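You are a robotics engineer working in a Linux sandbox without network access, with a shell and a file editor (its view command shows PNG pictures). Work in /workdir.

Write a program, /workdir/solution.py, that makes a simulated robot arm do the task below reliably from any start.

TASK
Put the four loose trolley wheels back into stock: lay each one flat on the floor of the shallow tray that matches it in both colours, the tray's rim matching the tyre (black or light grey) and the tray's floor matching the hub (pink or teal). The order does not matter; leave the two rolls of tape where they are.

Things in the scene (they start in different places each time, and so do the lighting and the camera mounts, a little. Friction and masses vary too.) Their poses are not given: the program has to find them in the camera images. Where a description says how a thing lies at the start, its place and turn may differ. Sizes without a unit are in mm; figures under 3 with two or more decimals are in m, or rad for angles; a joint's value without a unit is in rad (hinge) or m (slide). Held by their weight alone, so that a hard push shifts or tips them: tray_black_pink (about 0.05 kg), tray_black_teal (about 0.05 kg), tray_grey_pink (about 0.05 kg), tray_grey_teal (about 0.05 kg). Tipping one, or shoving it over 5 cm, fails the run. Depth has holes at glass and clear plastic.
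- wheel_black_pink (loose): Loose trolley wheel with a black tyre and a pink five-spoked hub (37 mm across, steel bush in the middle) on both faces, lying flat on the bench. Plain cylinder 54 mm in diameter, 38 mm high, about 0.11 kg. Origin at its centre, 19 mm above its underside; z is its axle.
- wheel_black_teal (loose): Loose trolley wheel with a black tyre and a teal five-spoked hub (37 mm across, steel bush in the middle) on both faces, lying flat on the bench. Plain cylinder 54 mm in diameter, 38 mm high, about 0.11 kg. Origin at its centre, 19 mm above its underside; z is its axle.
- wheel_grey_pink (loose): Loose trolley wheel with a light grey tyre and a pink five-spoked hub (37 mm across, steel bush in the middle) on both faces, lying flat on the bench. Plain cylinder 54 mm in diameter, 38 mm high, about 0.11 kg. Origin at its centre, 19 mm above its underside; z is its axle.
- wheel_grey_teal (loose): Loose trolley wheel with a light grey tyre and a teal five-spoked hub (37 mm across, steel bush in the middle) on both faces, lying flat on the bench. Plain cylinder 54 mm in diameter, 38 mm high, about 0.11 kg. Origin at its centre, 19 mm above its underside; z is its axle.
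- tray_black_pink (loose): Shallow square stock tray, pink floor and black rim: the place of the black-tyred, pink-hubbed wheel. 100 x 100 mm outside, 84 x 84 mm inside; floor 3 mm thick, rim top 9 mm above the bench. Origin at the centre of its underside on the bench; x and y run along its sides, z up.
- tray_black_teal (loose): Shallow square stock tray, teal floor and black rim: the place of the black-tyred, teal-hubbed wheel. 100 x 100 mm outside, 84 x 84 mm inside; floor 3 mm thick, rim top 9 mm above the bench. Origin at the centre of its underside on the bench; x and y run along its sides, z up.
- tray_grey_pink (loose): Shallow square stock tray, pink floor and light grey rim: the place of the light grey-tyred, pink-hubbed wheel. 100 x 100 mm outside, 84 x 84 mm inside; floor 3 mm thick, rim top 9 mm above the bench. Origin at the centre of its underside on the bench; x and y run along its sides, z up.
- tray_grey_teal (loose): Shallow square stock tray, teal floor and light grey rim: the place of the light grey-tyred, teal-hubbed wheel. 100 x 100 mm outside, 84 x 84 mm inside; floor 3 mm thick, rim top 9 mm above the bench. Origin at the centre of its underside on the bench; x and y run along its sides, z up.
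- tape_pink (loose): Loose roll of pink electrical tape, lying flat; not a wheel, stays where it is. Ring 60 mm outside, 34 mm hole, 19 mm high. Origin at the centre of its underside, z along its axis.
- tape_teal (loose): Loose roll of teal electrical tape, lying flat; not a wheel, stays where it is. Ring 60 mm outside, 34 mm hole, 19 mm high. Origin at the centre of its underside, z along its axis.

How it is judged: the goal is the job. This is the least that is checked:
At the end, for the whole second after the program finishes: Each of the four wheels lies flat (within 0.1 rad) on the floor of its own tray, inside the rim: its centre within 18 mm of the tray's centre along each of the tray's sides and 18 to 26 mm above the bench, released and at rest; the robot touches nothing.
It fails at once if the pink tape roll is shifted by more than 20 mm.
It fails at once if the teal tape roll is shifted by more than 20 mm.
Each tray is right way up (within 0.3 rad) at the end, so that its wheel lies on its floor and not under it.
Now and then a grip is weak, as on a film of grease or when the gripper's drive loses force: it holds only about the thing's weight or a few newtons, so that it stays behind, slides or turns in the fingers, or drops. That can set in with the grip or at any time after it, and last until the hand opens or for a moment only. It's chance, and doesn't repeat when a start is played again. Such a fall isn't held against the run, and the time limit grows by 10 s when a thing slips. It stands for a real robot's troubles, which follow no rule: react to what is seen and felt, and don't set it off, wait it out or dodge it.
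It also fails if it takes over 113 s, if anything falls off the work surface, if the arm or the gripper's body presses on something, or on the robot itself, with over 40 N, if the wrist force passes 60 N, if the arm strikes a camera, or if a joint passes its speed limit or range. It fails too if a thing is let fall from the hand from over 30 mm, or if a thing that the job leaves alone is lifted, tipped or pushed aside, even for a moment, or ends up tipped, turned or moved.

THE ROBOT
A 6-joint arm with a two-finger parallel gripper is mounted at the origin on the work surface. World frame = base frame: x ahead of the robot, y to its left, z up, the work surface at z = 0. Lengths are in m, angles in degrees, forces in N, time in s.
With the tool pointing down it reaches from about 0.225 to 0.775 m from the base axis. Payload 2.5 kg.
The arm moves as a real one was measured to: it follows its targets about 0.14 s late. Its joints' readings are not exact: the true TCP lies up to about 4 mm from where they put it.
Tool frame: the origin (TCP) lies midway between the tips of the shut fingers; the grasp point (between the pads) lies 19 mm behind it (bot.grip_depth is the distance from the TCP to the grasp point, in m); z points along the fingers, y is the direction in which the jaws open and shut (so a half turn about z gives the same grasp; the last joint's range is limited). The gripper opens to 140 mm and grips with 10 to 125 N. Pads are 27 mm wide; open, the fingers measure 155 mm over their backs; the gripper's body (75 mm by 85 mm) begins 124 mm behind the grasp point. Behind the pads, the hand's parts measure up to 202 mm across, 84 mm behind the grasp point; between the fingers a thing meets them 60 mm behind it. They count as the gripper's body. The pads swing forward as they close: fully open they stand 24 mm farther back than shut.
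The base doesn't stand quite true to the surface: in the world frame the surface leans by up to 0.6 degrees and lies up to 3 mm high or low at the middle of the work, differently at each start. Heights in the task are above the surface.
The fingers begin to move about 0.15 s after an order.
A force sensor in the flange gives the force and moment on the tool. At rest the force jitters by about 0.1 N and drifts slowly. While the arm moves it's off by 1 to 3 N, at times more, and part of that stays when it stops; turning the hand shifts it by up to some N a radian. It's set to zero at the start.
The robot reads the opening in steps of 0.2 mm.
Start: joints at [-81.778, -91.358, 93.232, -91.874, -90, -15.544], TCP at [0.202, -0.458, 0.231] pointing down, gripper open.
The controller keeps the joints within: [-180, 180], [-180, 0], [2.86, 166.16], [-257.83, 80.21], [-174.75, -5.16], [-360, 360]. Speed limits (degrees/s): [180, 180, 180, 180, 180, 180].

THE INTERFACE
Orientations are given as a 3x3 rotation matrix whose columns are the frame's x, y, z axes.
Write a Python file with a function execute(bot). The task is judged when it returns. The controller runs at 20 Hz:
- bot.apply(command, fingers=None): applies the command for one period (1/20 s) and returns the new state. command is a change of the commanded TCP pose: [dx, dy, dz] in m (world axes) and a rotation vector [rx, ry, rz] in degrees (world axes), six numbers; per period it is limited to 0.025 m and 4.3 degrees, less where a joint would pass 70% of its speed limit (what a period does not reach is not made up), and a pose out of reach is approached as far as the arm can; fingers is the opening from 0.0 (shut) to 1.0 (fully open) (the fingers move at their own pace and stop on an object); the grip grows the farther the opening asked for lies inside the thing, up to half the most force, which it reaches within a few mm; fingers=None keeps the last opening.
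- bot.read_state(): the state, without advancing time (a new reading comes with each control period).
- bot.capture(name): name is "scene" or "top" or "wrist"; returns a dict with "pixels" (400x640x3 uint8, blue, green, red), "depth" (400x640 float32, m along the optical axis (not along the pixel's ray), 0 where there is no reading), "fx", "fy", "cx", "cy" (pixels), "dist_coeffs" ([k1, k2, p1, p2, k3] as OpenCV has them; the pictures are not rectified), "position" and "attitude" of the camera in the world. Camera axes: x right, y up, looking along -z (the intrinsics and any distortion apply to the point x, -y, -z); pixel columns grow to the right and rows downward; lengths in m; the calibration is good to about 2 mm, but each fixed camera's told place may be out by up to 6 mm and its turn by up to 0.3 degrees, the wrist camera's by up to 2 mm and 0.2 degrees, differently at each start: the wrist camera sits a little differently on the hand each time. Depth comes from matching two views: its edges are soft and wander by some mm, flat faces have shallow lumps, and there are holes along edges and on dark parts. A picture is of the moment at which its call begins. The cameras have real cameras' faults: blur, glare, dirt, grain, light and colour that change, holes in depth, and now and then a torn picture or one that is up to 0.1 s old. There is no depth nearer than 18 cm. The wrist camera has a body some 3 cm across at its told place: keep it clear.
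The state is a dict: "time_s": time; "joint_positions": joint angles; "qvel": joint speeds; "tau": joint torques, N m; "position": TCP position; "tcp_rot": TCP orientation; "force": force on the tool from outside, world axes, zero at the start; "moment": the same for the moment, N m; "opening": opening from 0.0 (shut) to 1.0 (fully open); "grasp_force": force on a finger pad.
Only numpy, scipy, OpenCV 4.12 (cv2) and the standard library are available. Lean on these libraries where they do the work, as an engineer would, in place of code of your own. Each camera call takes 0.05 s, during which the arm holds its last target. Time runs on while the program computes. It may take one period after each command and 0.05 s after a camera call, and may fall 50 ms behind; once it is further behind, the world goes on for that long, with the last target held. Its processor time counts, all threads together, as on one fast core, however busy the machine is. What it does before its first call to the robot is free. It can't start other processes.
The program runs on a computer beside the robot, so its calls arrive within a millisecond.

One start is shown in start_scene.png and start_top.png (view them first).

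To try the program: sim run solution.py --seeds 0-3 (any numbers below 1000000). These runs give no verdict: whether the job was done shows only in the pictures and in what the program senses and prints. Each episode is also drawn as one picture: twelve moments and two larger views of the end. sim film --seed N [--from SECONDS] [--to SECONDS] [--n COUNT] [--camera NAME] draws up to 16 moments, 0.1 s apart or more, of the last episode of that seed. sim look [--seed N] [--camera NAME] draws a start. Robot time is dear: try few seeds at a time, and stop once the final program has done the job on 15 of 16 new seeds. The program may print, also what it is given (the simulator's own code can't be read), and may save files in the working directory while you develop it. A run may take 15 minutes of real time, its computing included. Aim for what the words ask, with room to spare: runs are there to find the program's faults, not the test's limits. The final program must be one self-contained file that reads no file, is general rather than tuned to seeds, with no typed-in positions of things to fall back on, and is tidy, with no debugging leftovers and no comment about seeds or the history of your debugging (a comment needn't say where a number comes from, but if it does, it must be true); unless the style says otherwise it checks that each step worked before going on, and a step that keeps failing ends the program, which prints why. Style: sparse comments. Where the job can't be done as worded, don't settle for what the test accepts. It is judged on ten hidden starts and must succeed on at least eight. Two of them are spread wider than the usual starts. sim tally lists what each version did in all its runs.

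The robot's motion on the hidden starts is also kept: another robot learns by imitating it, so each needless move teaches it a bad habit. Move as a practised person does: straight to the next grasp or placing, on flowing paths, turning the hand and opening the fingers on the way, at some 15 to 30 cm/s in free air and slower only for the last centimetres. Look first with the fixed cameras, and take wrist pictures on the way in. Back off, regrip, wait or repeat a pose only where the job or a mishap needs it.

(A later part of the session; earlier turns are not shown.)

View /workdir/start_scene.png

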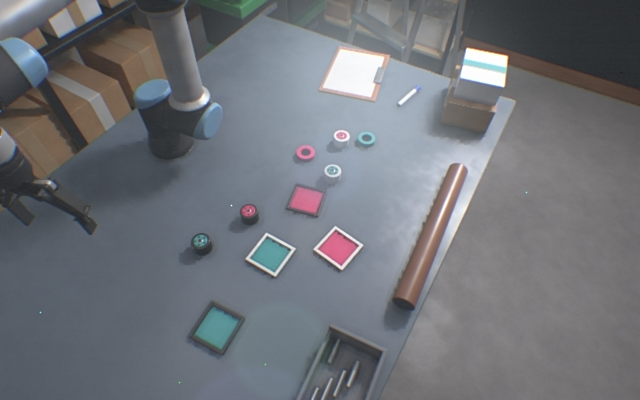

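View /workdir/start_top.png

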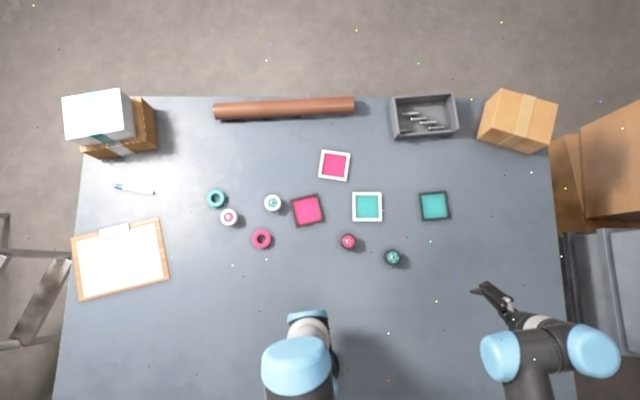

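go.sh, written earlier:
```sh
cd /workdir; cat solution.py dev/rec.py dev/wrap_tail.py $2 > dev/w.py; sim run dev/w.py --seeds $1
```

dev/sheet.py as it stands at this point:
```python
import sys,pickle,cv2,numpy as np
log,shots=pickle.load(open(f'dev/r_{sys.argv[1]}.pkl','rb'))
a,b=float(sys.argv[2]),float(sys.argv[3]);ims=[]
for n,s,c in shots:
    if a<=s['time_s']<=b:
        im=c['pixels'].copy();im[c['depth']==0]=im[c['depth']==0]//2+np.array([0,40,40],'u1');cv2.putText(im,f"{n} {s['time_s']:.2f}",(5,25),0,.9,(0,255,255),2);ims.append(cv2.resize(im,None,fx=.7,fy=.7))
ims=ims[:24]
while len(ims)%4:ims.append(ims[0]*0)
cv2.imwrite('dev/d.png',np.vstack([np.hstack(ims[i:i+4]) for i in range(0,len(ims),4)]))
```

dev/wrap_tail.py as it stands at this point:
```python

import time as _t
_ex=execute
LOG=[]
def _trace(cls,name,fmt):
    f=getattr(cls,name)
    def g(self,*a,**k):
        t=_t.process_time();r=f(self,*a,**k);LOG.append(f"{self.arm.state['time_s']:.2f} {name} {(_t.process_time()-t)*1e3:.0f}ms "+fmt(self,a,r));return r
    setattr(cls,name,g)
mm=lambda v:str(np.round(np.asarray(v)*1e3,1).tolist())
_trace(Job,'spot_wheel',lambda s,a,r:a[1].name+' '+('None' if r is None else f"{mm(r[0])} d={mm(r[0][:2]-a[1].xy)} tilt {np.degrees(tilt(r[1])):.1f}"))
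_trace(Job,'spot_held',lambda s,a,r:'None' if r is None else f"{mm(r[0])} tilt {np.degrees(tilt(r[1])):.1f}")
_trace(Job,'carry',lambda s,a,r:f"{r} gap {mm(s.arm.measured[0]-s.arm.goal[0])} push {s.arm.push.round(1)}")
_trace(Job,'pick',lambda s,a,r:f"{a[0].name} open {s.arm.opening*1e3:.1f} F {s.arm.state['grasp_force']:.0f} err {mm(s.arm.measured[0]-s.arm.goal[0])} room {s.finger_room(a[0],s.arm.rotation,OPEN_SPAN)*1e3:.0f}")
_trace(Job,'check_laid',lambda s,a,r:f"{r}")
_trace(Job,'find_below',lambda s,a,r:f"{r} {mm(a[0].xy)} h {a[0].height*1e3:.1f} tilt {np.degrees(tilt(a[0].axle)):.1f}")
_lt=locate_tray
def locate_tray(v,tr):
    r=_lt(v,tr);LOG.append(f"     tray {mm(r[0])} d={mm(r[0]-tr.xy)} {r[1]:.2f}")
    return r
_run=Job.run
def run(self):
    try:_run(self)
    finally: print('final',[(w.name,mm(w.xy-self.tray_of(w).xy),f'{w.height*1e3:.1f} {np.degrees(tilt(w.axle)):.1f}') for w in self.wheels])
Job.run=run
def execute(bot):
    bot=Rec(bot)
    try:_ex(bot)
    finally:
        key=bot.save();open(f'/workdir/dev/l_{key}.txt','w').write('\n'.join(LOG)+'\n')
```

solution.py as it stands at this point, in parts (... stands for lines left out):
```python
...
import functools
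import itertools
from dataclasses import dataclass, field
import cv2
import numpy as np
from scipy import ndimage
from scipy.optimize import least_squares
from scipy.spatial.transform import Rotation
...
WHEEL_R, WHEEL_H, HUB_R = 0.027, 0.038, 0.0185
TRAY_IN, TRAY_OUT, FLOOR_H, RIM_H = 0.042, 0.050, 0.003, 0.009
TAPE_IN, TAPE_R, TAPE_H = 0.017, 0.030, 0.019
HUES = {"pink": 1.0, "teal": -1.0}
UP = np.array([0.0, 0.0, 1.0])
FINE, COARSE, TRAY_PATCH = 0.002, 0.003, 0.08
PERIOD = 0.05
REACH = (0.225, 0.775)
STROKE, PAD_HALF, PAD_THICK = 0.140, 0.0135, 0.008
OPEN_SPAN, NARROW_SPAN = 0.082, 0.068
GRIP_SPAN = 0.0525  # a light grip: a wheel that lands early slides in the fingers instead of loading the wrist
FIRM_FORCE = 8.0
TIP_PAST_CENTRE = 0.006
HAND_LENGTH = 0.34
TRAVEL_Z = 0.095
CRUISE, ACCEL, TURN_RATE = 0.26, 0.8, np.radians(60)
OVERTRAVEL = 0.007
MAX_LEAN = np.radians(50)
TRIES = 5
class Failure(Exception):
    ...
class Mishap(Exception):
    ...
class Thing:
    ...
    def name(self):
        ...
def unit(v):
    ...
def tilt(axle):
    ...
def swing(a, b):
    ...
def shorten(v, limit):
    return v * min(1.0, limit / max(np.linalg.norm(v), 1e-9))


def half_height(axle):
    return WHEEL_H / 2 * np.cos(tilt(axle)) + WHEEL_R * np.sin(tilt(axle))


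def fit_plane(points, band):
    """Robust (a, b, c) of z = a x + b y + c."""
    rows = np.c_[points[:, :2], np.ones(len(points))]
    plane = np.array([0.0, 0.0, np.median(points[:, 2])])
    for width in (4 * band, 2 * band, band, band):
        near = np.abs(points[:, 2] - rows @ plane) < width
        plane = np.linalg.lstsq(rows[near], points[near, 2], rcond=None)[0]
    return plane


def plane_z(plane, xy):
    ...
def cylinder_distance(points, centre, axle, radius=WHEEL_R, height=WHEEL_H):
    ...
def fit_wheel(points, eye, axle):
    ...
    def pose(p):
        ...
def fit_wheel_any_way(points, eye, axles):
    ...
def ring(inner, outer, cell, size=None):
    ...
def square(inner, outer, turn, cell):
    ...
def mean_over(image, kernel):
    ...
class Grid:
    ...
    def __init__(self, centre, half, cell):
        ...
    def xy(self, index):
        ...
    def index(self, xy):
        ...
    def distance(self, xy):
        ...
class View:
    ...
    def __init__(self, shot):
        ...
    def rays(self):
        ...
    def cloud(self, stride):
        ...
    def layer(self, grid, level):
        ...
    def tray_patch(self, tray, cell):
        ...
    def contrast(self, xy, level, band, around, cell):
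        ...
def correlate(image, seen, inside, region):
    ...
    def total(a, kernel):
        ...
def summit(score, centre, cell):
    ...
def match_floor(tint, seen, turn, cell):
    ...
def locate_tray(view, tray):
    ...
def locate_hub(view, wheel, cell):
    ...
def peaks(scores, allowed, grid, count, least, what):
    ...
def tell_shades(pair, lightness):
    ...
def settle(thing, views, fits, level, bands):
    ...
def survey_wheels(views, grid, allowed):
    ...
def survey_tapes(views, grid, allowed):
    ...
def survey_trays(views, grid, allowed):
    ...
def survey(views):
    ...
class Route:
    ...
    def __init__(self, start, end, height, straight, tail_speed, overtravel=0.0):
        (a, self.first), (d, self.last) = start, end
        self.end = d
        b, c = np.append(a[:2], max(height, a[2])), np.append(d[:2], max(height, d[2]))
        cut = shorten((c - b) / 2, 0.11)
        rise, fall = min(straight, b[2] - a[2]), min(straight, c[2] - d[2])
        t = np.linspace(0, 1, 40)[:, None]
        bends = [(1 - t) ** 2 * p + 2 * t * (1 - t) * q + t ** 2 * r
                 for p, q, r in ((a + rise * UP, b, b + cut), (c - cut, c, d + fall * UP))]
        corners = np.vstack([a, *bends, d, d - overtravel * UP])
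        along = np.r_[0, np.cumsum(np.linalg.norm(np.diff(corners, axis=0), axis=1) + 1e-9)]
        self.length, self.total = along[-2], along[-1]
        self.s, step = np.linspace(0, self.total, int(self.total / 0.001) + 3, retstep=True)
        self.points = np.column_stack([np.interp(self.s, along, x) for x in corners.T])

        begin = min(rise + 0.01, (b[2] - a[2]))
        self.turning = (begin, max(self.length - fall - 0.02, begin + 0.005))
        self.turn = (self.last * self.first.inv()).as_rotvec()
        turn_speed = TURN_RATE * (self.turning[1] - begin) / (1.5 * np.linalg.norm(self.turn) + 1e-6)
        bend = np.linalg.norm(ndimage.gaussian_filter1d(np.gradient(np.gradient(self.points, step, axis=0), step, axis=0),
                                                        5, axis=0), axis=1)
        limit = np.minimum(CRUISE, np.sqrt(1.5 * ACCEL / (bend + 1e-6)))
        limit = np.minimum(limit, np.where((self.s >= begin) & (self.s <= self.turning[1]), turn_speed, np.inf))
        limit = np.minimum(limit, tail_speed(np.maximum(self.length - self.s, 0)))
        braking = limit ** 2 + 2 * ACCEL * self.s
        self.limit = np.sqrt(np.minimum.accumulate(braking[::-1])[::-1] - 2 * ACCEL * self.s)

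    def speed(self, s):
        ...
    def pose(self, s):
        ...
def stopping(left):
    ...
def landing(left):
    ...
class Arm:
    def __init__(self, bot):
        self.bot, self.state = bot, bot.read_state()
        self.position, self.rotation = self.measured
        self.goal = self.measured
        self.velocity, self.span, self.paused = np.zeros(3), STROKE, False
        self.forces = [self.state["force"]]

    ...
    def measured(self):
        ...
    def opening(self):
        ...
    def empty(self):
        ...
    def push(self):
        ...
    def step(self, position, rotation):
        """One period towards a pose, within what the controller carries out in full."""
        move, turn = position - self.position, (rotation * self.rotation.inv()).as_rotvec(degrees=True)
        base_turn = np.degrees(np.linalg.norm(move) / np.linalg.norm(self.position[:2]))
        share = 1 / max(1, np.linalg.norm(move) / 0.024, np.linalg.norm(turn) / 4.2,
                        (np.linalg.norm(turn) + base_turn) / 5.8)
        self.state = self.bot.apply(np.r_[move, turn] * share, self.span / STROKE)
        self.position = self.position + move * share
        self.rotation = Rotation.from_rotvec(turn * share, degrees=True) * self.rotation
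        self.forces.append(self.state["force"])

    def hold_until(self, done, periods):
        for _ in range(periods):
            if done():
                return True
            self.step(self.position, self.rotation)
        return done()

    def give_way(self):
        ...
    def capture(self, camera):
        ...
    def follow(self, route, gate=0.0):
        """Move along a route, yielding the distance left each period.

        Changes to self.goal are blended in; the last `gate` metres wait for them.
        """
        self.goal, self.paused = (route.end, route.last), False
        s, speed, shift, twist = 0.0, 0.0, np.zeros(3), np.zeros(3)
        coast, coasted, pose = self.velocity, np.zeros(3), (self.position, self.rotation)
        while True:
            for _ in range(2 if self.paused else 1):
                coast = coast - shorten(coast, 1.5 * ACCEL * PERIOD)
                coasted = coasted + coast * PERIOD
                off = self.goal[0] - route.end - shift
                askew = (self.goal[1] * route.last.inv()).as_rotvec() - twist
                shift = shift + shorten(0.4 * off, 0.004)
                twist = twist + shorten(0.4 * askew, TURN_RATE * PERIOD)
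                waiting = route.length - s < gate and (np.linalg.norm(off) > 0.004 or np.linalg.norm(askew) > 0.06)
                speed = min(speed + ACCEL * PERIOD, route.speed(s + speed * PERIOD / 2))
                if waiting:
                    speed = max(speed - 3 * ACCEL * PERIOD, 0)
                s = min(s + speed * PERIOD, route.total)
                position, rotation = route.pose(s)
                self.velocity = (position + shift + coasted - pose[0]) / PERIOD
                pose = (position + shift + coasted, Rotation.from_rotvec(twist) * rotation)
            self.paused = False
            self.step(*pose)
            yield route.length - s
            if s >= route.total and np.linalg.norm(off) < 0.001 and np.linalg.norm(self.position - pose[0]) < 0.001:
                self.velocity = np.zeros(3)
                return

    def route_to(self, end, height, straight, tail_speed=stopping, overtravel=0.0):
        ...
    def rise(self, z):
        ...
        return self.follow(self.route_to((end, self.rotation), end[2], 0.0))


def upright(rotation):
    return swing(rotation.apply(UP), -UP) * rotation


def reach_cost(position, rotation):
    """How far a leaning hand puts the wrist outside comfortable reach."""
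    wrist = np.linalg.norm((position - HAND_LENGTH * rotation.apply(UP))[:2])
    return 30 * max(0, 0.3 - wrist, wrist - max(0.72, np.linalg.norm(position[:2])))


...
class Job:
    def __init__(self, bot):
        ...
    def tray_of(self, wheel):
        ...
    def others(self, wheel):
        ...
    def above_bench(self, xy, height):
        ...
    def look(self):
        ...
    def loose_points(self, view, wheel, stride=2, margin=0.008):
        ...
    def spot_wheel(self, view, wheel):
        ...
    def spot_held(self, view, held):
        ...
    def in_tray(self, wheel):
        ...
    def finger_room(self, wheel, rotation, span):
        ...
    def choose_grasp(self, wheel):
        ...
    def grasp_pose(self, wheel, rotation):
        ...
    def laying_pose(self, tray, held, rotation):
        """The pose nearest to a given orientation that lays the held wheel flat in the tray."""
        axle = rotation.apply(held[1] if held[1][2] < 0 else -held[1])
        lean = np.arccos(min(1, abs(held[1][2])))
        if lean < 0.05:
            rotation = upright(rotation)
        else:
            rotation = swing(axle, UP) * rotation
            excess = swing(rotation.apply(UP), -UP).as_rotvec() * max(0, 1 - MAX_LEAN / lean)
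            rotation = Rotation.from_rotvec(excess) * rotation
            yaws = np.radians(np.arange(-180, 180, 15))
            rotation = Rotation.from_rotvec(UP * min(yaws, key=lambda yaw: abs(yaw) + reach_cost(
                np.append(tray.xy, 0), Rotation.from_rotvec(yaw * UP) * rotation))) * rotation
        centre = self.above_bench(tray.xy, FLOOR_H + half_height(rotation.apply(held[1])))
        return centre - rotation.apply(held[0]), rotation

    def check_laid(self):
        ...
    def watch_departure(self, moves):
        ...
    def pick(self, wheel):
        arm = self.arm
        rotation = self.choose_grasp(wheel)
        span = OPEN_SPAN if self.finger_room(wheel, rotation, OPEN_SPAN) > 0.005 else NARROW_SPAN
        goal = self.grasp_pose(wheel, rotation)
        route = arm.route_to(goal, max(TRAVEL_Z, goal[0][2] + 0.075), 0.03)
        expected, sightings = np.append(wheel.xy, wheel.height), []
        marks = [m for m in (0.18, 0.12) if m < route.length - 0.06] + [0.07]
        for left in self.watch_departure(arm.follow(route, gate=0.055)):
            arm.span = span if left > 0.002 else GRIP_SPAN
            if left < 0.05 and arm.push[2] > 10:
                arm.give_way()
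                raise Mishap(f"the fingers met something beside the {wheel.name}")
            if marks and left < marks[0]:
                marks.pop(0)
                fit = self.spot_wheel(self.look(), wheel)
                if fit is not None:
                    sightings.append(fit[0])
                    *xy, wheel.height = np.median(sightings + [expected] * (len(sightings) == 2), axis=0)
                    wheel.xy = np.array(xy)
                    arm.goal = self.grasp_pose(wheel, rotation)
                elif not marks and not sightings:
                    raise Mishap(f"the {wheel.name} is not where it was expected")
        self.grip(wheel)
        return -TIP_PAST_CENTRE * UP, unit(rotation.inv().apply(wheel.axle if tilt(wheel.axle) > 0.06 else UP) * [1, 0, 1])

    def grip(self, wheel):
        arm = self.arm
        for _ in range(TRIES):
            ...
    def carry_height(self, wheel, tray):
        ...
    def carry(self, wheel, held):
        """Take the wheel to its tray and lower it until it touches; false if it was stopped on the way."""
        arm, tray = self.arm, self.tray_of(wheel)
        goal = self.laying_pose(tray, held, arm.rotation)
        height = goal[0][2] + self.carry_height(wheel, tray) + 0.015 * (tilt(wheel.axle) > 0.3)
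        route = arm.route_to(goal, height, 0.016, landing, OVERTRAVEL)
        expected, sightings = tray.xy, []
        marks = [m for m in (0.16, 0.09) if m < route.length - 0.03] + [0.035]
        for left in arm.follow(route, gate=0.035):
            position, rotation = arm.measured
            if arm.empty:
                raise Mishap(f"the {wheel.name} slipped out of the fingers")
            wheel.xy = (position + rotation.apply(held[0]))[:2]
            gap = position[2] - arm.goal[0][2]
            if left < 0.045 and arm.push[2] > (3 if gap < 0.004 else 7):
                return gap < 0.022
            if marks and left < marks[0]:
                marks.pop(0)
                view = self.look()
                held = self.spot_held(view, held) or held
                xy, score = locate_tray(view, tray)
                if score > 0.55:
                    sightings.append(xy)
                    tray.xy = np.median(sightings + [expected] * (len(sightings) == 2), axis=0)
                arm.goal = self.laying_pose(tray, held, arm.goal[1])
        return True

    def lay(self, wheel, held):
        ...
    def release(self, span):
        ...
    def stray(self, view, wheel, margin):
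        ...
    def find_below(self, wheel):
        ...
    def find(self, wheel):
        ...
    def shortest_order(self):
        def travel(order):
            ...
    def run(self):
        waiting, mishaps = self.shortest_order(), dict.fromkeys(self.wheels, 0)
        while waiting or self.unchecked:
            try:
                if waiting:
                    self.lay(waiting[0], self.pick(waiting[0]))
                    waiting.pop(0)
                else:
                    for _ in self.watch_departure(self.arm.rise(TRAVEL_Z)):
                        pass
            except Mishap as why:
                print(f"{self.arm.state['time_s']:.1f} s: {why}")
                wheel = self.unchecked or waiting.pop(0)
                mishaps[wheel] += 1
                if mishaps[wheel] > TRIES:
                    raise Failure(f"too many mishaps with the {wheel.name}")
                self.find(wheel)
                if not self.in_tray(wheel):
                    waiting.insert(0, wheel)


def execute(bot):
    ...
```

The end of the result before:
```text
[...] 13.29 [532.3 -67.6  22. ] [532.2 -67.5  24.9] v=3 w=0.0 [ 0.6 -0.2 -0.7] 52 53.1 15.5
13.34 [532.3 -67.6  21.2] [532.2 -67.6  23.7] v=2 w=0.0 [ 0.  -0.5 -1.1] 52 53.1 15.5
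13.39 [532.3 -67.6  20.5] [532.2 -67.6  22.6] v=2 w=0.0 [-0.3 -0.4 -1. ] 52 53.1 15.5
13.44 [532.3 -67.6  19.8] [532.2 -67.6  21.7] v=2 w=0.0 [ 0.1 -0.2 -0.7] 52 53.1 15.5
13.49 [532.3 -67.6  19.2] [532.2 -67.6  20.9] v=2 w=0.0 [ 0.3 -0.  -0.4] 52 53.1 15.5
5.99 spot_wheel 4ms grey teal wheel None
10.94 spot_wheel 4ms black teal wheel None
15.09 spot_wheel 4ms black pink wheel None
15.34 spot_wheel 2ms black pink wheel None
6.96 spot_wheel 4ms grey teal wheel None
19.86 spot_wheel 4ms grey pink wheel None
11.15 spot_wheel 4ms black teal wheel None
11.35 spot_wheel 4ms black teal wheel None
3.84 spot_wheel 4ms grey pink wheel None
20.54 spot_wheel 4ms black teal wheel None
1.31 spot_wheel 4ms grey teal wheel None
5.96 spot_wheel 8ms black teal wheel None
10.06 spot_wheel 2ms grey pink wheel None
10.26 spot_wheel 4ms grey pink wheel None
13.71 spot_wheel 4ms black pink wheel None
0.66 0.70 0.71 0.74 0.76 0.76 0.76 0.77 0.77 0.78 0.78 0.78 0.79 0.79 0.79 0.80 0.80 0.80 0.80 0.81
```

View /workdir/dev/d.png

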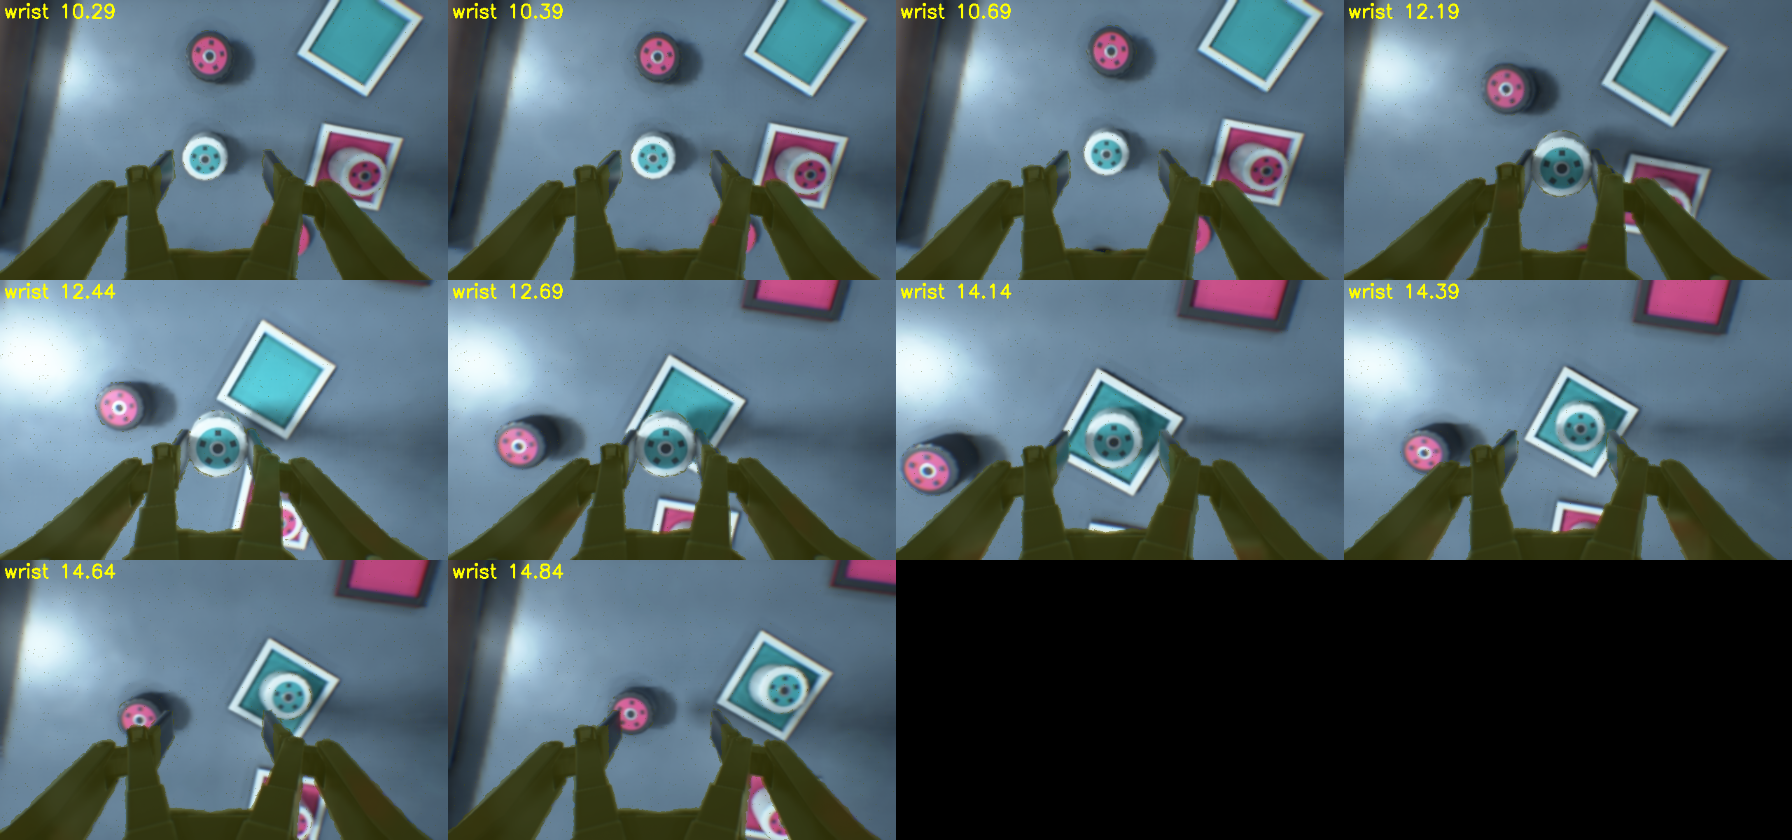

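```bash
cd /workdir; cat > dev/ed.py <<'E'
class Ed:
    def __init__(s,p='/workdir/solution.py'):s.p=p;s.s=open(p).read()
    def rep(s,a,b):
        assert s.s.count(a)==1,(s.s.count(a),a)
        s.s=s.s.replace(a,b)
    def between(s,a,b,new):
        i=s.s.index(a);j=s.s.index(b,i);s.s=s.s[:i]+new+s.s[j:]
    def save(s):open(s.p,'w').write(s.s)
E
python3 - <<'E'
import sys;sys.path.insert(0,'dev')
from ed import Ed
e=Ed()
e.between("        expected, sightings = np.append(wheel.xy, wheel.height), []","        self.grip(wheel)",'''        expected, sightings = np.append(wheel.xy, wheel.height), []
        marks, spare_looks = [m for m in (0.18, 0.12) if m < route.length - 0.06] + [0.075], 4
        for left in self.watch_departure(arm.follow(route, gate=0.055)):
            arm.span = span if left > 0.002 else GRIP_SPAN
            if left < 0.05 and arm.push[2] > 10:
                arm.give_way()
                raise Mishap(f"the fingers met something beside the {wheel.name}")
            if marks and left < marks[0]:
                marks.pop(0)
                fit = self.spot_wheel(self.look(), wheel)
                if fit is not None:
                    sightings.append(fit[0])
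                    *xy, wheel.height = consensus(sightings, expected)
                    wheel.xy = np.array(xy)
                    arm.goal = self.grasp_pose(wheel, rotation)
                # A finger may hide the wheel until the hand is right above it.
                arm.held_back = not marks and not sightings
                if not marks and len(sightings) < 2 and spare_looks and (not sightings or left > 0.055):
                    spare_looks -= 1
                    marks.append(0.055 if sightings else 0.075)
                elif arm.held_back:
                    raise Mishap(f"the {wheel.name} is not where it was expected")
''')
e.rep("np.median(sightings + [expected] * (len(sightings) == 2), axis=0)","consensus(sightings, expected)")
e.rep("def fit_plane(",'''def consensus(sightings, expected):
    """The median outvotes a stale picture; the earlier estimate settles a tie of two."""
    return np.median(sightings + [expected] * (len(sightings) == 2), axis=0)


def fit_plane(''')
e.rep('''        self.velocity, self.span, self.paused = np.zeros(3), STROKE, False
''','''        self.velocity, self.span = np.zeros(3), STROKE
        self.paused, self.held_back, self.idle = False, False, 0
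''')
e.rep("self.goal, self.paused = (route.end, route.last), False","self.goal, self.paused, self.held_back = (route.end, route.last), False, False")
e.rep("coast, coasted, pose = self.velocity, np.zeros(3),","coast, coasted, pose = np.maximum(self.velocity, (-1, -1, 0)), np.zeros(3),")
e.rep("                if waiting:\n","                if waiting or self.held_back:\n")
e.rep('''        self.forces.append(self.state["force"])
''','''        self.forces.append(self.state["force"])
        self.idle = self.idle + 1 if np.linalg.norm(move) < 1e-4 and np.linalg.norm(turn) < 0.01 else 0
        if self.idle >= 5 and np.linalg.norm(self.measured[0] - self.position) > 0.004:
            self.position, self.rotation = self.measured  # part of a command was out of reach
''')
e.rep("        self.length, self.total =",'''        self.length, self.total =''')
e.rep('''        along = np.r_[0,''','''        corners[1:-2, :2] *= np.maximum(1, REACH[0] / np.linalg.norm(corners[1:-2, :2], axis=1))[:, None]
        along = np.r_[0,''')
e.rep("corners = np.vstack([a, *bends, d, d - overtravel * UP])","corners = np.vstack([a, bends[0], np.linspace(b + cut, c - cut, 40), bends[1], d, d - overtravel * UP])")
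e.rep("if lean < 0.05:","if lean < 0.07:")
e.save()
E
cat > dev/e3.py <<'E'

# staged mishaps: wheel 0 left on its tyre, wheel 1 on its tray's rim, wheels 2, 3 dropped in mid-carry
_lay=Job.lay;_pick=Job.pick;_cg=Job.choose_grasp;_step=Arm.step
ST={'n':0,'seen':[], 'drop':None,'lean':False}
def cg(self,w):
    r=_cg(self,w)
    if ST['lean']:
        ST['lean']=False
        c=np.append(w.xy,0)
        opts=[r*Rotation.from_rotvec([0,a,0],degrees=True) for a in (45,-45)]
        r=min(opts,key=lambda q:reach_cost(c,q));ST['sign']=1 if r is opts[0] else -1
    return r
def pick(self,w):
    if not ST['seen']:ST['lean']=True
    return _pick(self,w)
def lay(self,w,held):
    if w in ST['seen']:return _lay(self,w,held)
    ST['seen'].append(w);k=len(ST['seen'])-1;arm=self.arm;tray=self.tray_of(w)
    rng=np.random.default_rng(int(abs(w.xy[0])*1e6))
    if k==0:
        r=arm.rotation*Rotation.from_rotvec([0,-90*ST['sign'],0],degrees=True)
        p=self.above_bench(w.xy,.028)-r.apply(held[0])
        for _ in arm.follow(arm.route_to((arm.position+.05*UP,arm.rotation),0,0)):pass
        for _ in arm.follow(arm.route_to((p+.05*UP,r),0,0)):pass
        for i in range(40):
            arm.step(arm.position,r)
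        for _ in arm.follow(arm.route_to((p,r),0,0.03,landing)):pass
        arm.hold_until(lambda:False,4);self.release(OPEN_SPAN);raise Mishap('staged: on tyre')
    if k==1:
        a=tray.turn+rng.integers(4)*np.pi/2
        p=self.above_bench(tray.xy+rng.choice([.028,.036,.062])*np.array([np.cos(a),np.sin(a)]),.030)-arm.rotation.apply(held[0])
        for _ in arm.follow(arm.route_to((p,arm.rotation),.09,0.02)):pass
        arm.hold_until(lambda:False,4);self.release(OPEN_SPAN);w.xy=p[:2];raise Mishap('staged: on rim')
    ST['drop']=int(rng.integers(7,14+int(np.linalg.norm(w.xy-tray.xy)*60)))
    return _lay(self,w,held)
def step(self,p,r):
    keep=self.span
    if ST['drop'] is not None:
        ST['drop']-=1
        if ST['drop']<0:self.span=max(.058,keep)
        if ST['drop']<-3:ST['drop']=None
    _step(self,p,r);self.span=keep
Job.choose_grasp=cg;Job.pick=pick;Job.lay=lay;Arm.step=step
E
rm dev/l_* dev/r_*; bash dev/go.sh 10-12 dev/e3.py; grep -E "find_below|pick|carry|None" dev/l_*
```

```text
seed 10: stopped at 34.76 s: the program stopped with an error, or used up its computing time (34.76 s, 0.41 s of it while the program computed)
  peaks (forces smoothed over 0.04 s; joint_speed as a share of its limit): {'wrist_N': 11.53, 'joint_speed': 0.64}
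  printed:
    Traceback (most recent call last):
      File "/workdir/dev/w.py", line 869, in execute
        key=bot.save();open(f'/workdir/dev/l_{key}.txt','w').write('\n'.join(LOG)+'\n')
      File "/workdir/dev/w.py", line 839, in save
        pickle.dump((s.log,s.shots),open(f'/workdir/dev/r_{key}.pkl','wb'));print('saved',key);return key
        ~~~~~~~~~~~^^^^^^^^^^^^^^^^^^^^^^^^^^^^^^^^^^^^^^^^^^^^^^^^^^^^^^^^
    OSError: [Errno 27] File too large
    8.6 s: staged: on tyre
    17.0 s: the black pink wheel is not seen flat in its tray
    22.2 s: the black pink wheel is not seen flat in its tray
    26.4 s: the black pink wheel is not seen flat in its tray
    30.5 s: the black pink wheel is not seen flat in its tray
    34.7 s: the black pink wheel is not seen flat in its tray
    final [('black pink wheel', '[-22.2, -9.0]', '25.7 8.4'), ('grey pink wheel', '[-241.6, 62.7]', '19.0 0.0'), ('grey teal wheel', '[208.8, 415.8]', '19.0 0.0'), ('black teal wheel', '[76.1, -242.3]', '19.0 0.0')]
    Stopped: too many mishaps with the black pink wheel
seed 11: stopped at 42.17 s: the program stopped with an error, or used up its computing time (42.17 s, 0.37 s of it while the program computed)
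  peaks (forces smoothed over 0.04 s; joint_speed as a share of its limit): {'wrist_N': 16.36, 'joint_speed': 0.53}
  printed:
    Traceback (most recent call last):
      File "/workdir/dev/w.py", line 869, in execute
        key=bot.save();open(f'/workdir/dev/l_{key}.txt','w').write('\n'.join(LOG)+'\n')
      File "/workdir/dev/w.py", line 839, in save
        pickle.dump((s.log,s.shots),open(f'/workdir/dev/r_{key}.pkl','wb'));print('saved',key);return key
        ~~~~~~~~~~~^^^^^^^^^^^^^^^^^^^^^^^^^^^^^^^^^^^^^^^^^^^^^^^^^^^^^^^^
    OSError: [Errno 27] File too large
    8.9 s: staged: on tyre
    23.7 s: staged: on rim
    30.2 s: the black teal wheel slipped out of the fingers
    36.6 s: the grey pink wheel slipped out of the fingers
    final [('black pink wheel', '[-0.1, -0.9]', '22.4 0.2'), ('grey pink wheel', '[0.4, -0.4]', '22.1 0.4'), ('grey teal wheel', '[0.1, -0.6]', '22.4 0.6'), ('black teal wheel', '[0.6, -0.4]', '22.3 0.4')]
    All four wheels were seen lying in their trays.
seed 12: stopped at 37.94 s: the program stopped with an error, or used up its computing time (37.94 s, 0.34 s of it while the program computed)
  peaks (forces smoothed over 0.04 s; joint_speed as a share of its limit): {'wrist_N': 21.9, 'joint_speed': 0.4}
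  printed:
    Traceback (most recent call last):
      File "/workdir/dev/w.py", line 869, in execute
        key=bot.save();open(f'/workdir/dev/l_{key}.txt','w').write('\n'.join(LOG)+'\n')
      File "/workdir/dev/w.py", line 839, in save
        pickle.dump((s.log,s.shots),open(f'/workdir/dev/r_{key}.pkl','wb'));print('saved',key);return key
        ~~~~~~~~~~~^^^^^^^^^^^^^^^^^^^^^^^^^^^^^^^^^^^^^^^^^^^^^^^^^^^^^^^^
    OSError: [Errno 27] File too large
    10.5 s: staged: on tyre
    21.5 s: staged: on rim
    31.9 s: the black teal wheel slipped out of the fingers
    final [('black pink wheel', '[0.4, -0.1]', '22.2 0.8'), ('grey pink wheel', '[-0.1, 0.3]', '22.2 0.1'), ('grey teal wheel', '[-5.1, 6.5]', '22.3 0.5'), ('black teal wheel', '[0.2, 0.3]', '22.4 0.3')]
    All four wheels were seen lying in their trays.
seed 10 drawn, picture: /workdir/pics/film_22_10.png
seed 11 drawn, picture: /workdir/pics/film_22_11.png
seed 12 drawn, picture: /workdir/pics/film_22_12.png
3 run
Traceback (most recent call last):
  File "<stdin>", line 40, in <module>
  File "/workdir/dev/ed.py", line 4, in rep
    assert s.s.count(a)==1,(s.s.count(a),a)
           ^^^^^^^^^^^^^^^
AssertionError: (2, '                if waiting:\n')
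grep: dev/l_*: No such file or directory
```

```bash
cd /workdir; sim film --seed 10 --from 9 --to 24 --n 16 --camera wrist; sim film --seed 10 --from 9 --to 24 --n 16 --camera scene
```

View /workdir/pics/film_22_10.png

```text
picture: /workdir/pics/part_0_10.png
picture: /workdir/pics/part_1_10.png
```

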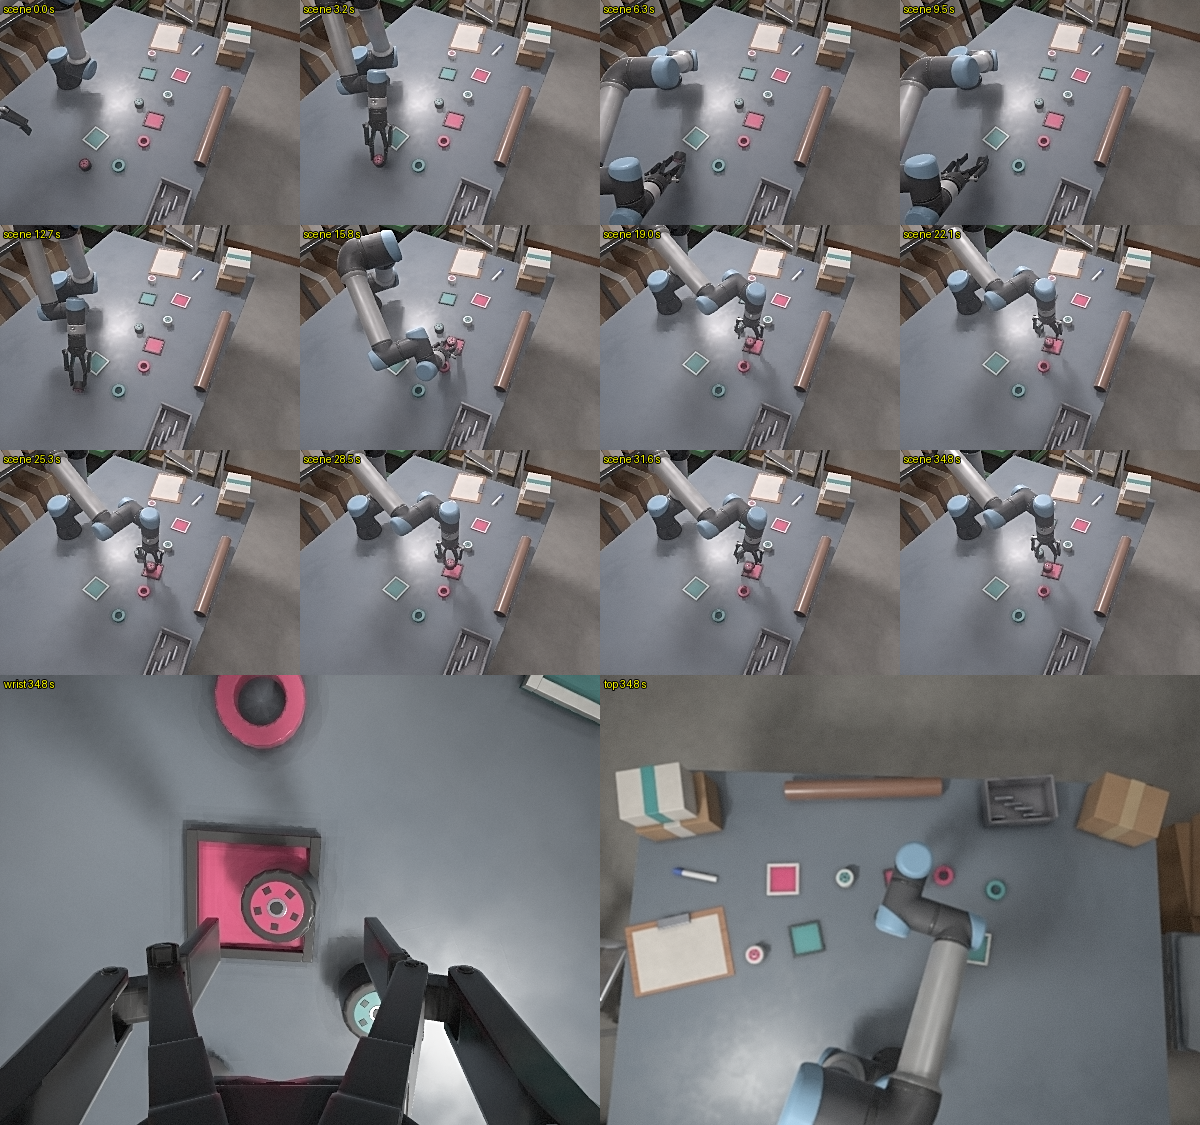

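```bash
cd /workdir; python3 - <<'E'
import sys;sys.path.insert(0,'dev')
from ed import Ed
e=Ed()
e.between("        expected, sightings = np.append(wheel.xy, wheel.height), []","        self.grip(wheel)",'''        expected, sightings = np.append(wheel.xy, wheel.height), []
        marks, spare_looks = [m for m in (0.18, 0.12) if m < route.length - 0.06] + [0.075], 4
        for left in self.watch_departure(arm.follow(route, gate=0.055)):
            arm.span = span if left > 0.002 else GRIP_SPAN
            if left < 0.05 and arm.push[2] > 10:
                arm.give_way()
                raise Mishap(f"the fingers met something beside the {wheel.name}")
            if marks and left < marks[0]:
                marks.pop(0)
                fit = self.spot_wheel(self.look(), wheel)
                if fit is not None:
                    sightings.append(fit[0])
                    *xy, wheel.height = consensus(sightings, expected)
                    wheel.xy = np.array(xy)
                    arm.goal = self.grasp_pose(wheel, rotation)
                # A finger may hide the wheel until the hand is right above it.
                arm.held_back = not marks and not sightings
                if arm.held_back and not spare_looks:
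                    raise Mishap(f"the {wheel.name} is not where it was expected")
                if arm.held_back or (not marks and len(sightings) == 1 and left > 0.055):
                    spare_looks -= 1
                    marks.append(0.055 if sightings else 0.075)
''')
e.rep("np.median(sightings + [expected] * (len(sightings) == 2), axis=0)","consensus(sightings, expected)")
e.rep("def fit_plane(",'''def consensus(sightings, expected):
    """The median outvotes a stale picture; the earlier estimate settles a tie of two."""
    return np.median(sightings + [expected] * (len(sightings) == 2), axis=0)


def fit_plane(''')
e.rep('''        self.velocity, self.span, self.paused = np.zeros(3), STROKE, False
''','''        self.velocity, self.span, self.paused, self.held_back = np.zeros(3), STROKE, False, False
        self.commands = []
''')
e.rep("self.goal, self.paused = (route.end, route.last), False","self.goal, self.paused, self.held_back = (route.end, route.last), False, False")
e.rep("coast, coasted, pose = self.velocity, np.zeros(3), (self.position, self.rotation)","coast = np.append(self.velocity[:2], max(self.velocity[2], 0))\n        coasted, pose = np.zeros(3), (self.position, self.rotation)")
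e.rep("                if waiting:\n                    speed","                if waiting or self.held_back:\n                    speed")
e.between("        base_turn = np.degrees","    def hold_until",'''        wrist = wrist_of(self.position, self.rotation)
        base_turn = np.degrees(np.linalg.norm(wrist_of(position, rotation) - wrist) / np.linalg.norm(wrist[:2]))
        share = 1 / max(1, np.linalg.norm(move) / 0.024, np.linalg.norm(turn) / 4.2,
                        (np.linalg.norm(turn) + base_turn) / 5.8)
        self.state = self.bot.apply(np.r_[move, turn] * share, self.span / STROKE)
        self.position = self.position + move * share
        self.rotation = Rotation.from_rotvec(turn * share, degrees=True) * self.rotation
        self.forces.append(self.state["force"])
        self.commands = self.commands[-8:] + [np.r_[move, np.radians(turn)] * share]
        self.correct_drift()

    def correct_drift(self):
        """The lagging arm stays among its recent targets; if it does not, the controller dropped part of a command."""
        position, rotation = self.measured
        behind = np.r_[position - self.position, (rotation * self.rotation.inv()).as_rotvec()]
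        recent = np.vstack([np.zeros(6), -np.cumsum(self.commands[::-1], axis=0)])
        drift = behind - np.clip(behind, recent.min(axis=0), recent.max(axis=0))
        drift *= np.abs(drift) > np.repeat((0.002, 0.01), 3)
        self.position, self.rotation = self.position + drift[:3], Rotation.from_rotvec(drift[3:]) * self.rotation

''')
e.rep('''def reach_cost(''','''def wrist_of(position, rotation):
    return position - HAND_LENGTH * rotation.apply(UP)


def reach_cost(''')
e.rep("np.linalg.norm((position - HAND_LENGTH * rotation.apply(UP))[:2])","np.linalg.norm(wrist_of(position, rotation)[:2])")
e.rep('''        along = np.r_[0,''','''        corners[1:-2, :2] *= np.maximum(1, REACH[0] / np.linalg.norm(corners[1:-2, :2], axis=1))[:, None]
        along = np.r_[0,''')
e.rep("corners = np.vstack([a, *bends, d, d - overtravel * UP])","corners = np.vstack([a, bends[0], np.linspace(b + cut, c - cut, 40), bends[1], d, d - overtravel * UP])")
e.rep("if lean < 0.05:","if lean < 0.07:")
e.save()
e=Ed('dev/rec.py')
e.rep("pickle.dump((s.log,s.shots),open(f'/workdir/dev/r_{key}.pkl','wb'))","pickle.dump((s.log,[(n,st,{**c,'pixels':cv2.imencode('.jpg',c['pixels'])[1],'depth':cv2.imencode('.png',(c['depth']*4000).astype('u2'))[1]}) for n,st,c in s.shots]),open(f'/workdir/dev/r_{key}.pkl','wb'))")
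e.save()
e=Ed('dev/sheet.py')
e.rep("        im=c['pixels'].copy()","        c['pixels']=cv2.imdecode(c['pixels'],1);c['depth']=cv2.imdecode(c['depth'],-1)\n        im=c['pixels'].copy()")
e.save()
e=Ed('dev/wrap_tail.py')
e.rep("_run=Job.run",'''_cd=Arm.correct_drift
def cd(self):
    p,r=self.position,self.rotation;_cd(self)
    if np.linalg.norm(p-self.position)>0 or (r*self.rotation.inv()).magnitude()>1e-6:LOG.append(f"{self.state['time_s']:.2f} drift {mm(self.position-p)} {np.degrees((r*self.rotation.inv()).magnitude()):.1f}")
Arm.correct_drift=cd
_run=Job.run''')
e.save()
E
rm -f dev/l_* dev/r_*; bash dev/go.sh 10,13,14 dev/e3.py; grep -E "find_below|pick|carry|None|drift" dev/l_*
```

```text
seed 10: ran (42.33 s, 0.63 s of it while the program computed)
  peaks (forces smoothed over 0.04 s; joint_speed as a share of its limit): {'wrist_N': 15.76, 'joint_speed': 0.62}
  printed:
    8.7 s: staged: on tyre
    20.6 s: staged: on rim
    27.2 s: the grey pink wheel slipped out of the fingers
    34.5 s: the grey teal wheel slipped out of the fingers
    final [('black pink wheel', '[1.5, -1.8]', '22.3 0.4'), ('grey pink wheel', '[1.9, -0.6]', '22.3 0.5'), ('grey teal wheel', '[1.7, -1.2]', '22.3 0.5'), ('black teal wheel', '[2.3, -0.8]', '22.4 0.5')]
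    All four wheels were seen lying in their trays.
    saved 34452
seed 13: ran (40.1 s, 0.55 s of it while the program computed)
  peaks (forces smoothed over 0.04 s; joint_speed as a share of its limit): {'wrist_N': 10.02, 'joint_speed': 0.54}
  printed:
    8.7 s: staged: on tyre
    18.6 s: staged: on rim
    26.1 s: the grey teal wheel slipped out of the fingers
    34.0 s: the black teal wheel slipped out of the fingers
    final [('black pink wheel', '[-0.9, -0.5]', '22.2 0.3'), ('grey pink wheel', '[-0.7, -0.2]', '22.2 0.3'), ('grey teal wheel', '[-1.3, -0.8]', '22.3 0.6'), ('black teal wheel', '[-0.6, -0.5]', '22.4 0.3')]
    All four wheels were seen lying in their trays.
    saved 36319
seed 14: ran (42.6 s, 0.6 s of it while the program computed)
  peaks (forces smoothed over 0.04 s; joint_speed as a share of its limit): {'wrist_N': 19.41, 'joint_speed': 0.42}
  printed:
    8.9 s: staged: on tyre
    20.1 s: staged: on rim
    26.5 s: the black pink wheel slipped out of the fingers
    34.5 s: the black teal wheel slipped out of the fingers
    final [('black pink wheel', '[0.7, -0.2]', '22.3 0.3'), ('grey pink wheel', '[0.1, 0.0]', '22.4 0.5'), ('grey teal wheel', '[-0.6, -0.1]', '22.4 0.5'), ('black teal wheel', '[-0.5, -0.3]', '22.3 0.1')]
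    All four wheels were seen lying in their trays.
    saved 69949
seed 10 drawn, picture: /workdir/pics/film_25_10.png
seed 13 drawn, picture: /workdir/pics/film_25_13.png
seed 14 drawn, picture: /workdir/pics/film_25_14.png
3 run
dev/l_34452.txt:1.55 spot_wheel 4ms black pink wheel None
dev/l_34452.txt:2.35 drift [-2.1, 0.0, 0.0] 0.0
dev/l_34452.txt:2.50 pick 119ms black pink wheel open 53.1 F 13 err [-2.0, -0.9, 3.4] room 79
dev/l_34452.txt:3.20 drift [0.0, 0.0, 2.1] 0.0
dev/l_34452.txt:9.40 find_below 72ms True [436.8, -382.9] h 26.3 tilt 88.6
dev/l_34452.txt:12.55 pick 122ms black pink wheel open 53.1 F 13 err [0.1, -0.8, 1.3] room 78
dev/l_34452.txt:16.05 carry 158ms True gap [0.0, -0.8, 0.4] push [-1.1 -1.   5.2]
dev/l_34452.txt:18.40 pick 126ms black teal wheel open 53.1 F 14 err [0.1, -0.8, 1.4] room 57
dev/l_34452.txt:21.40 find_below 33ms True [399.0, 315.0] h 26.3 tilt 8.9
dev/l_34452.txt:22.45 pick 68ms black teal wheel open 53.1 F 14 err [0.2, -0.8, 1.4] room 88
dev/l_34452.txt:24.50 carry 83ms True gap [0.1, -0.8, -4.8] push [-0.2 -0.1 -0.2]
dev/l_34452.txt:25.30 spot_wheel 8ms grey pink wheel None
dev/l_34452.txt:26.45 pick 120ms grey pink wheel open 53.1 F 14 err [0.1, -0.8, 1.4] room 116
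dev/l_34452.txt:27.75 find_below 55ms True [398.6, 427.7] h 20.4 tilt 4.5
dev/l_34452.txt:29.05 pick 72ms grey pink wheel open 53.3 F 17 err [0.2, -0.8, 1.4] room 101
dev/l_34452.txt:31.50 carry 136ms True gap [0.1, -0.8, -4.8] push [-0.6 -0.2  0.8]
dev/l_34452.txt:33.60 pick 123ms grey teal wheel open 53.1 F 14 err [0.2, -0.8, 1.4] room 130
dev/l_34452.txt:34.70 find_below 32ms False [556.2, 86.7] h 19.3 tilt 0.0
dev/l_34452.txt:35.80 find_below 36ms True [572.9, 112.9] h 19.3 tilt 0.2
dev/l_34452.txt:36.90 pick 62ms grey teal wheel open 53.1 F 14 err [0.2, -0.8, 1.3] room 82
dev/l_34452.txt:39.85 carry 150ms True gap [0.2, -0.9, -0.3] push [-1.5  2.4 14. ]
dev/l_36319.txt:1.48 spot_wheel 4ms grey pink wheel None
dev/l_36319.txt:1.73 spot_wheel 1ms grey pink wheel None
dev/l_36319.txt:2.63 pick 133ms grey pink wheel open 53.1 F 13 err [0.0, -0.1, 0.5] room 176
dev/l_36319.txt:9.48 find_below 82ms True [466.3, -289.6] h 26.5 tilt 89.0
dev/l_36319.txt:10.48 pick 56ms grey pink wheel open 53.1 F 13 err [-0.0, 0.1, 0.3] room 175
dev/l_36319.txt:13.83 carry 147ms True gap [0.1, -0.1, 0.8] push [-0.5  0.2  6.9]
dev/l_36319.txt:16.08 pick 129ms black pink wheel open 53.1 F 13 err [0.0, -0.0, 0.3] room 34
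dev/l_36319.txt:19.33 find_below 36ms True [614.7, 319.4] h 25.9 tilt 8.9
dev/l_36319.txt:20.38 pick 69ms black pink wheel open 53.1 F 14 err [0.1, 0.0, 0.3] room 82
dev/l_36319.txt:21.78 carry 63ms True gap [-0.1, -0.0, 0.2] push [-2.3 -0.8  8.5]
dev/l_36319.txt:22.53 spot_wheel 4ms grey teal wheel None
dev/l_36319.txt:23.73 pick 114ms grey teal wheel open 53.1 F 14 err [0.1, 0.0, 0.3] room 101
dev/l_36319.txt:26.38 find_below 36ms True [603.1, -8.8] h 19.3 tilt 0.5
dev/l_36319.txt:27.68 pick 68ms grey teal wheel open 53.1 F 14 err [0.1, -0.0, 0.4] room 66
dev/l_36319.txt:29.73 carry 124ms True gap [-0.0, 0.0, -0.4] push [-1.   0.6  7.4]
dev/l_36319.txt:30.98 spot_wheel 4ms black teal wheel None
dev/l_36319.txt:32.18 pick 129ms black teal wheel open 53.1 F 14 err [0.1, -0.1, 0.3] room 28
dev/l_36319.txt:34.48 find_below 38ms True [495.1, -357.8] h 19.5 tilt 0.7
dev/l_36319.txt:35.88 pick 77ms black teal wheel open 53.1 F 14 err [0.0, -0.1, 0.3] room 152
dev/l_36319.txt:37.63 carry 104ms True gap [0.1, -0.1, -0.6] push [-0.6  1.4  8.7]
dev/l_69949.txt:1.65 spot_wheel 4ms grey pink wheel None
dev/l_69949.txt:1.85 spot_wheel 4ms grey pink wheel None
dev/l_69949.txt:2.80 pick 136ms grey pink wheel open 53.1 F 13 err [-0.0, -0.1, 0.3] room 168
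dev/l_69949.txt:9.65 find_below 70ms True [438.5, -189.7] h 26.3 tilt 88.1
dev/l_69949.txt:10.65 pick 61ms grey pink wheel open 53.1 F 13 err [-0.0, 0.1, 0.3] room 168
dev/l_69949.txt:14.00 carry 153ms True gap [0.1, -0.1, 0.3] push [-0.5  0.7  6.4]
dev/l_69949.txt:15.20 spot_wheel 4ms grey teal wheel None
dev/l_69949.txt:16.40 pick 115ms grey teal wheel open 53.1 F 14 err [0.1, 0.0, 0.3] room 53
dev/l_69949.txt:20.95 find_below 49ms True [648.1, -233.8] h 26.2 tilt 8.5
dev/l_69949.txt:22.00 pick 64ms grey teal wheel open 53.1 F 14 err [0.0, -0.0, 0.2] room 115
dev/l_69949.txt:23.50 carry 72ms True gap [-0.0, 0.0, 0.1] push [-1.3  0.6  7.1]
dev/l_69949.txt:25.70 pick 122ms black pink wheel open 53.1 F 14 err [0.1, -0.0, 0.3] room 144
dev/l_69949.txt:27.25 find_below 64ms False [565.4, -15.2] h 19.3 tilt 0.7
dev/l_69949.txt:28.25 find_below 36ms True [566.5, -16.1] h 19.3 tilt 0.5
dev/l_69949.txt:29.35 pick 62ms black pink wheel open 53.1 F 14 err [0.1, -0.0, 0.3] room 135
dev/l_69949.txt:30.85 carry 83ms True gap [0.2, -0.1, 0.6] push [-2.6  0.7 17. ]
dev/l_69949.txt:33.40 pick 139ms black teal wheel open 53.1 F 14 err [0.1, 0.0, 0.4] room 53
dev/l_69949.txt:34.65 find_below 33ms False [490.9, 161.9] h 19.4 tilt 0.0
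dev/l_69949.txt:35.70 find_below 42ms True [505.4, 185.6] h 19.3 tilt 0.2
dev/l_69949.txt:37.10 pick 72ms black teal wheel open 53.1 F 14 err [0.0, 0.0, 0.3] room 23
dev/l_69949.txt:40.10 carry 148ms True gap [-0.1, 0.1, -0.0] push [-1.2  0.7  3.1]
```

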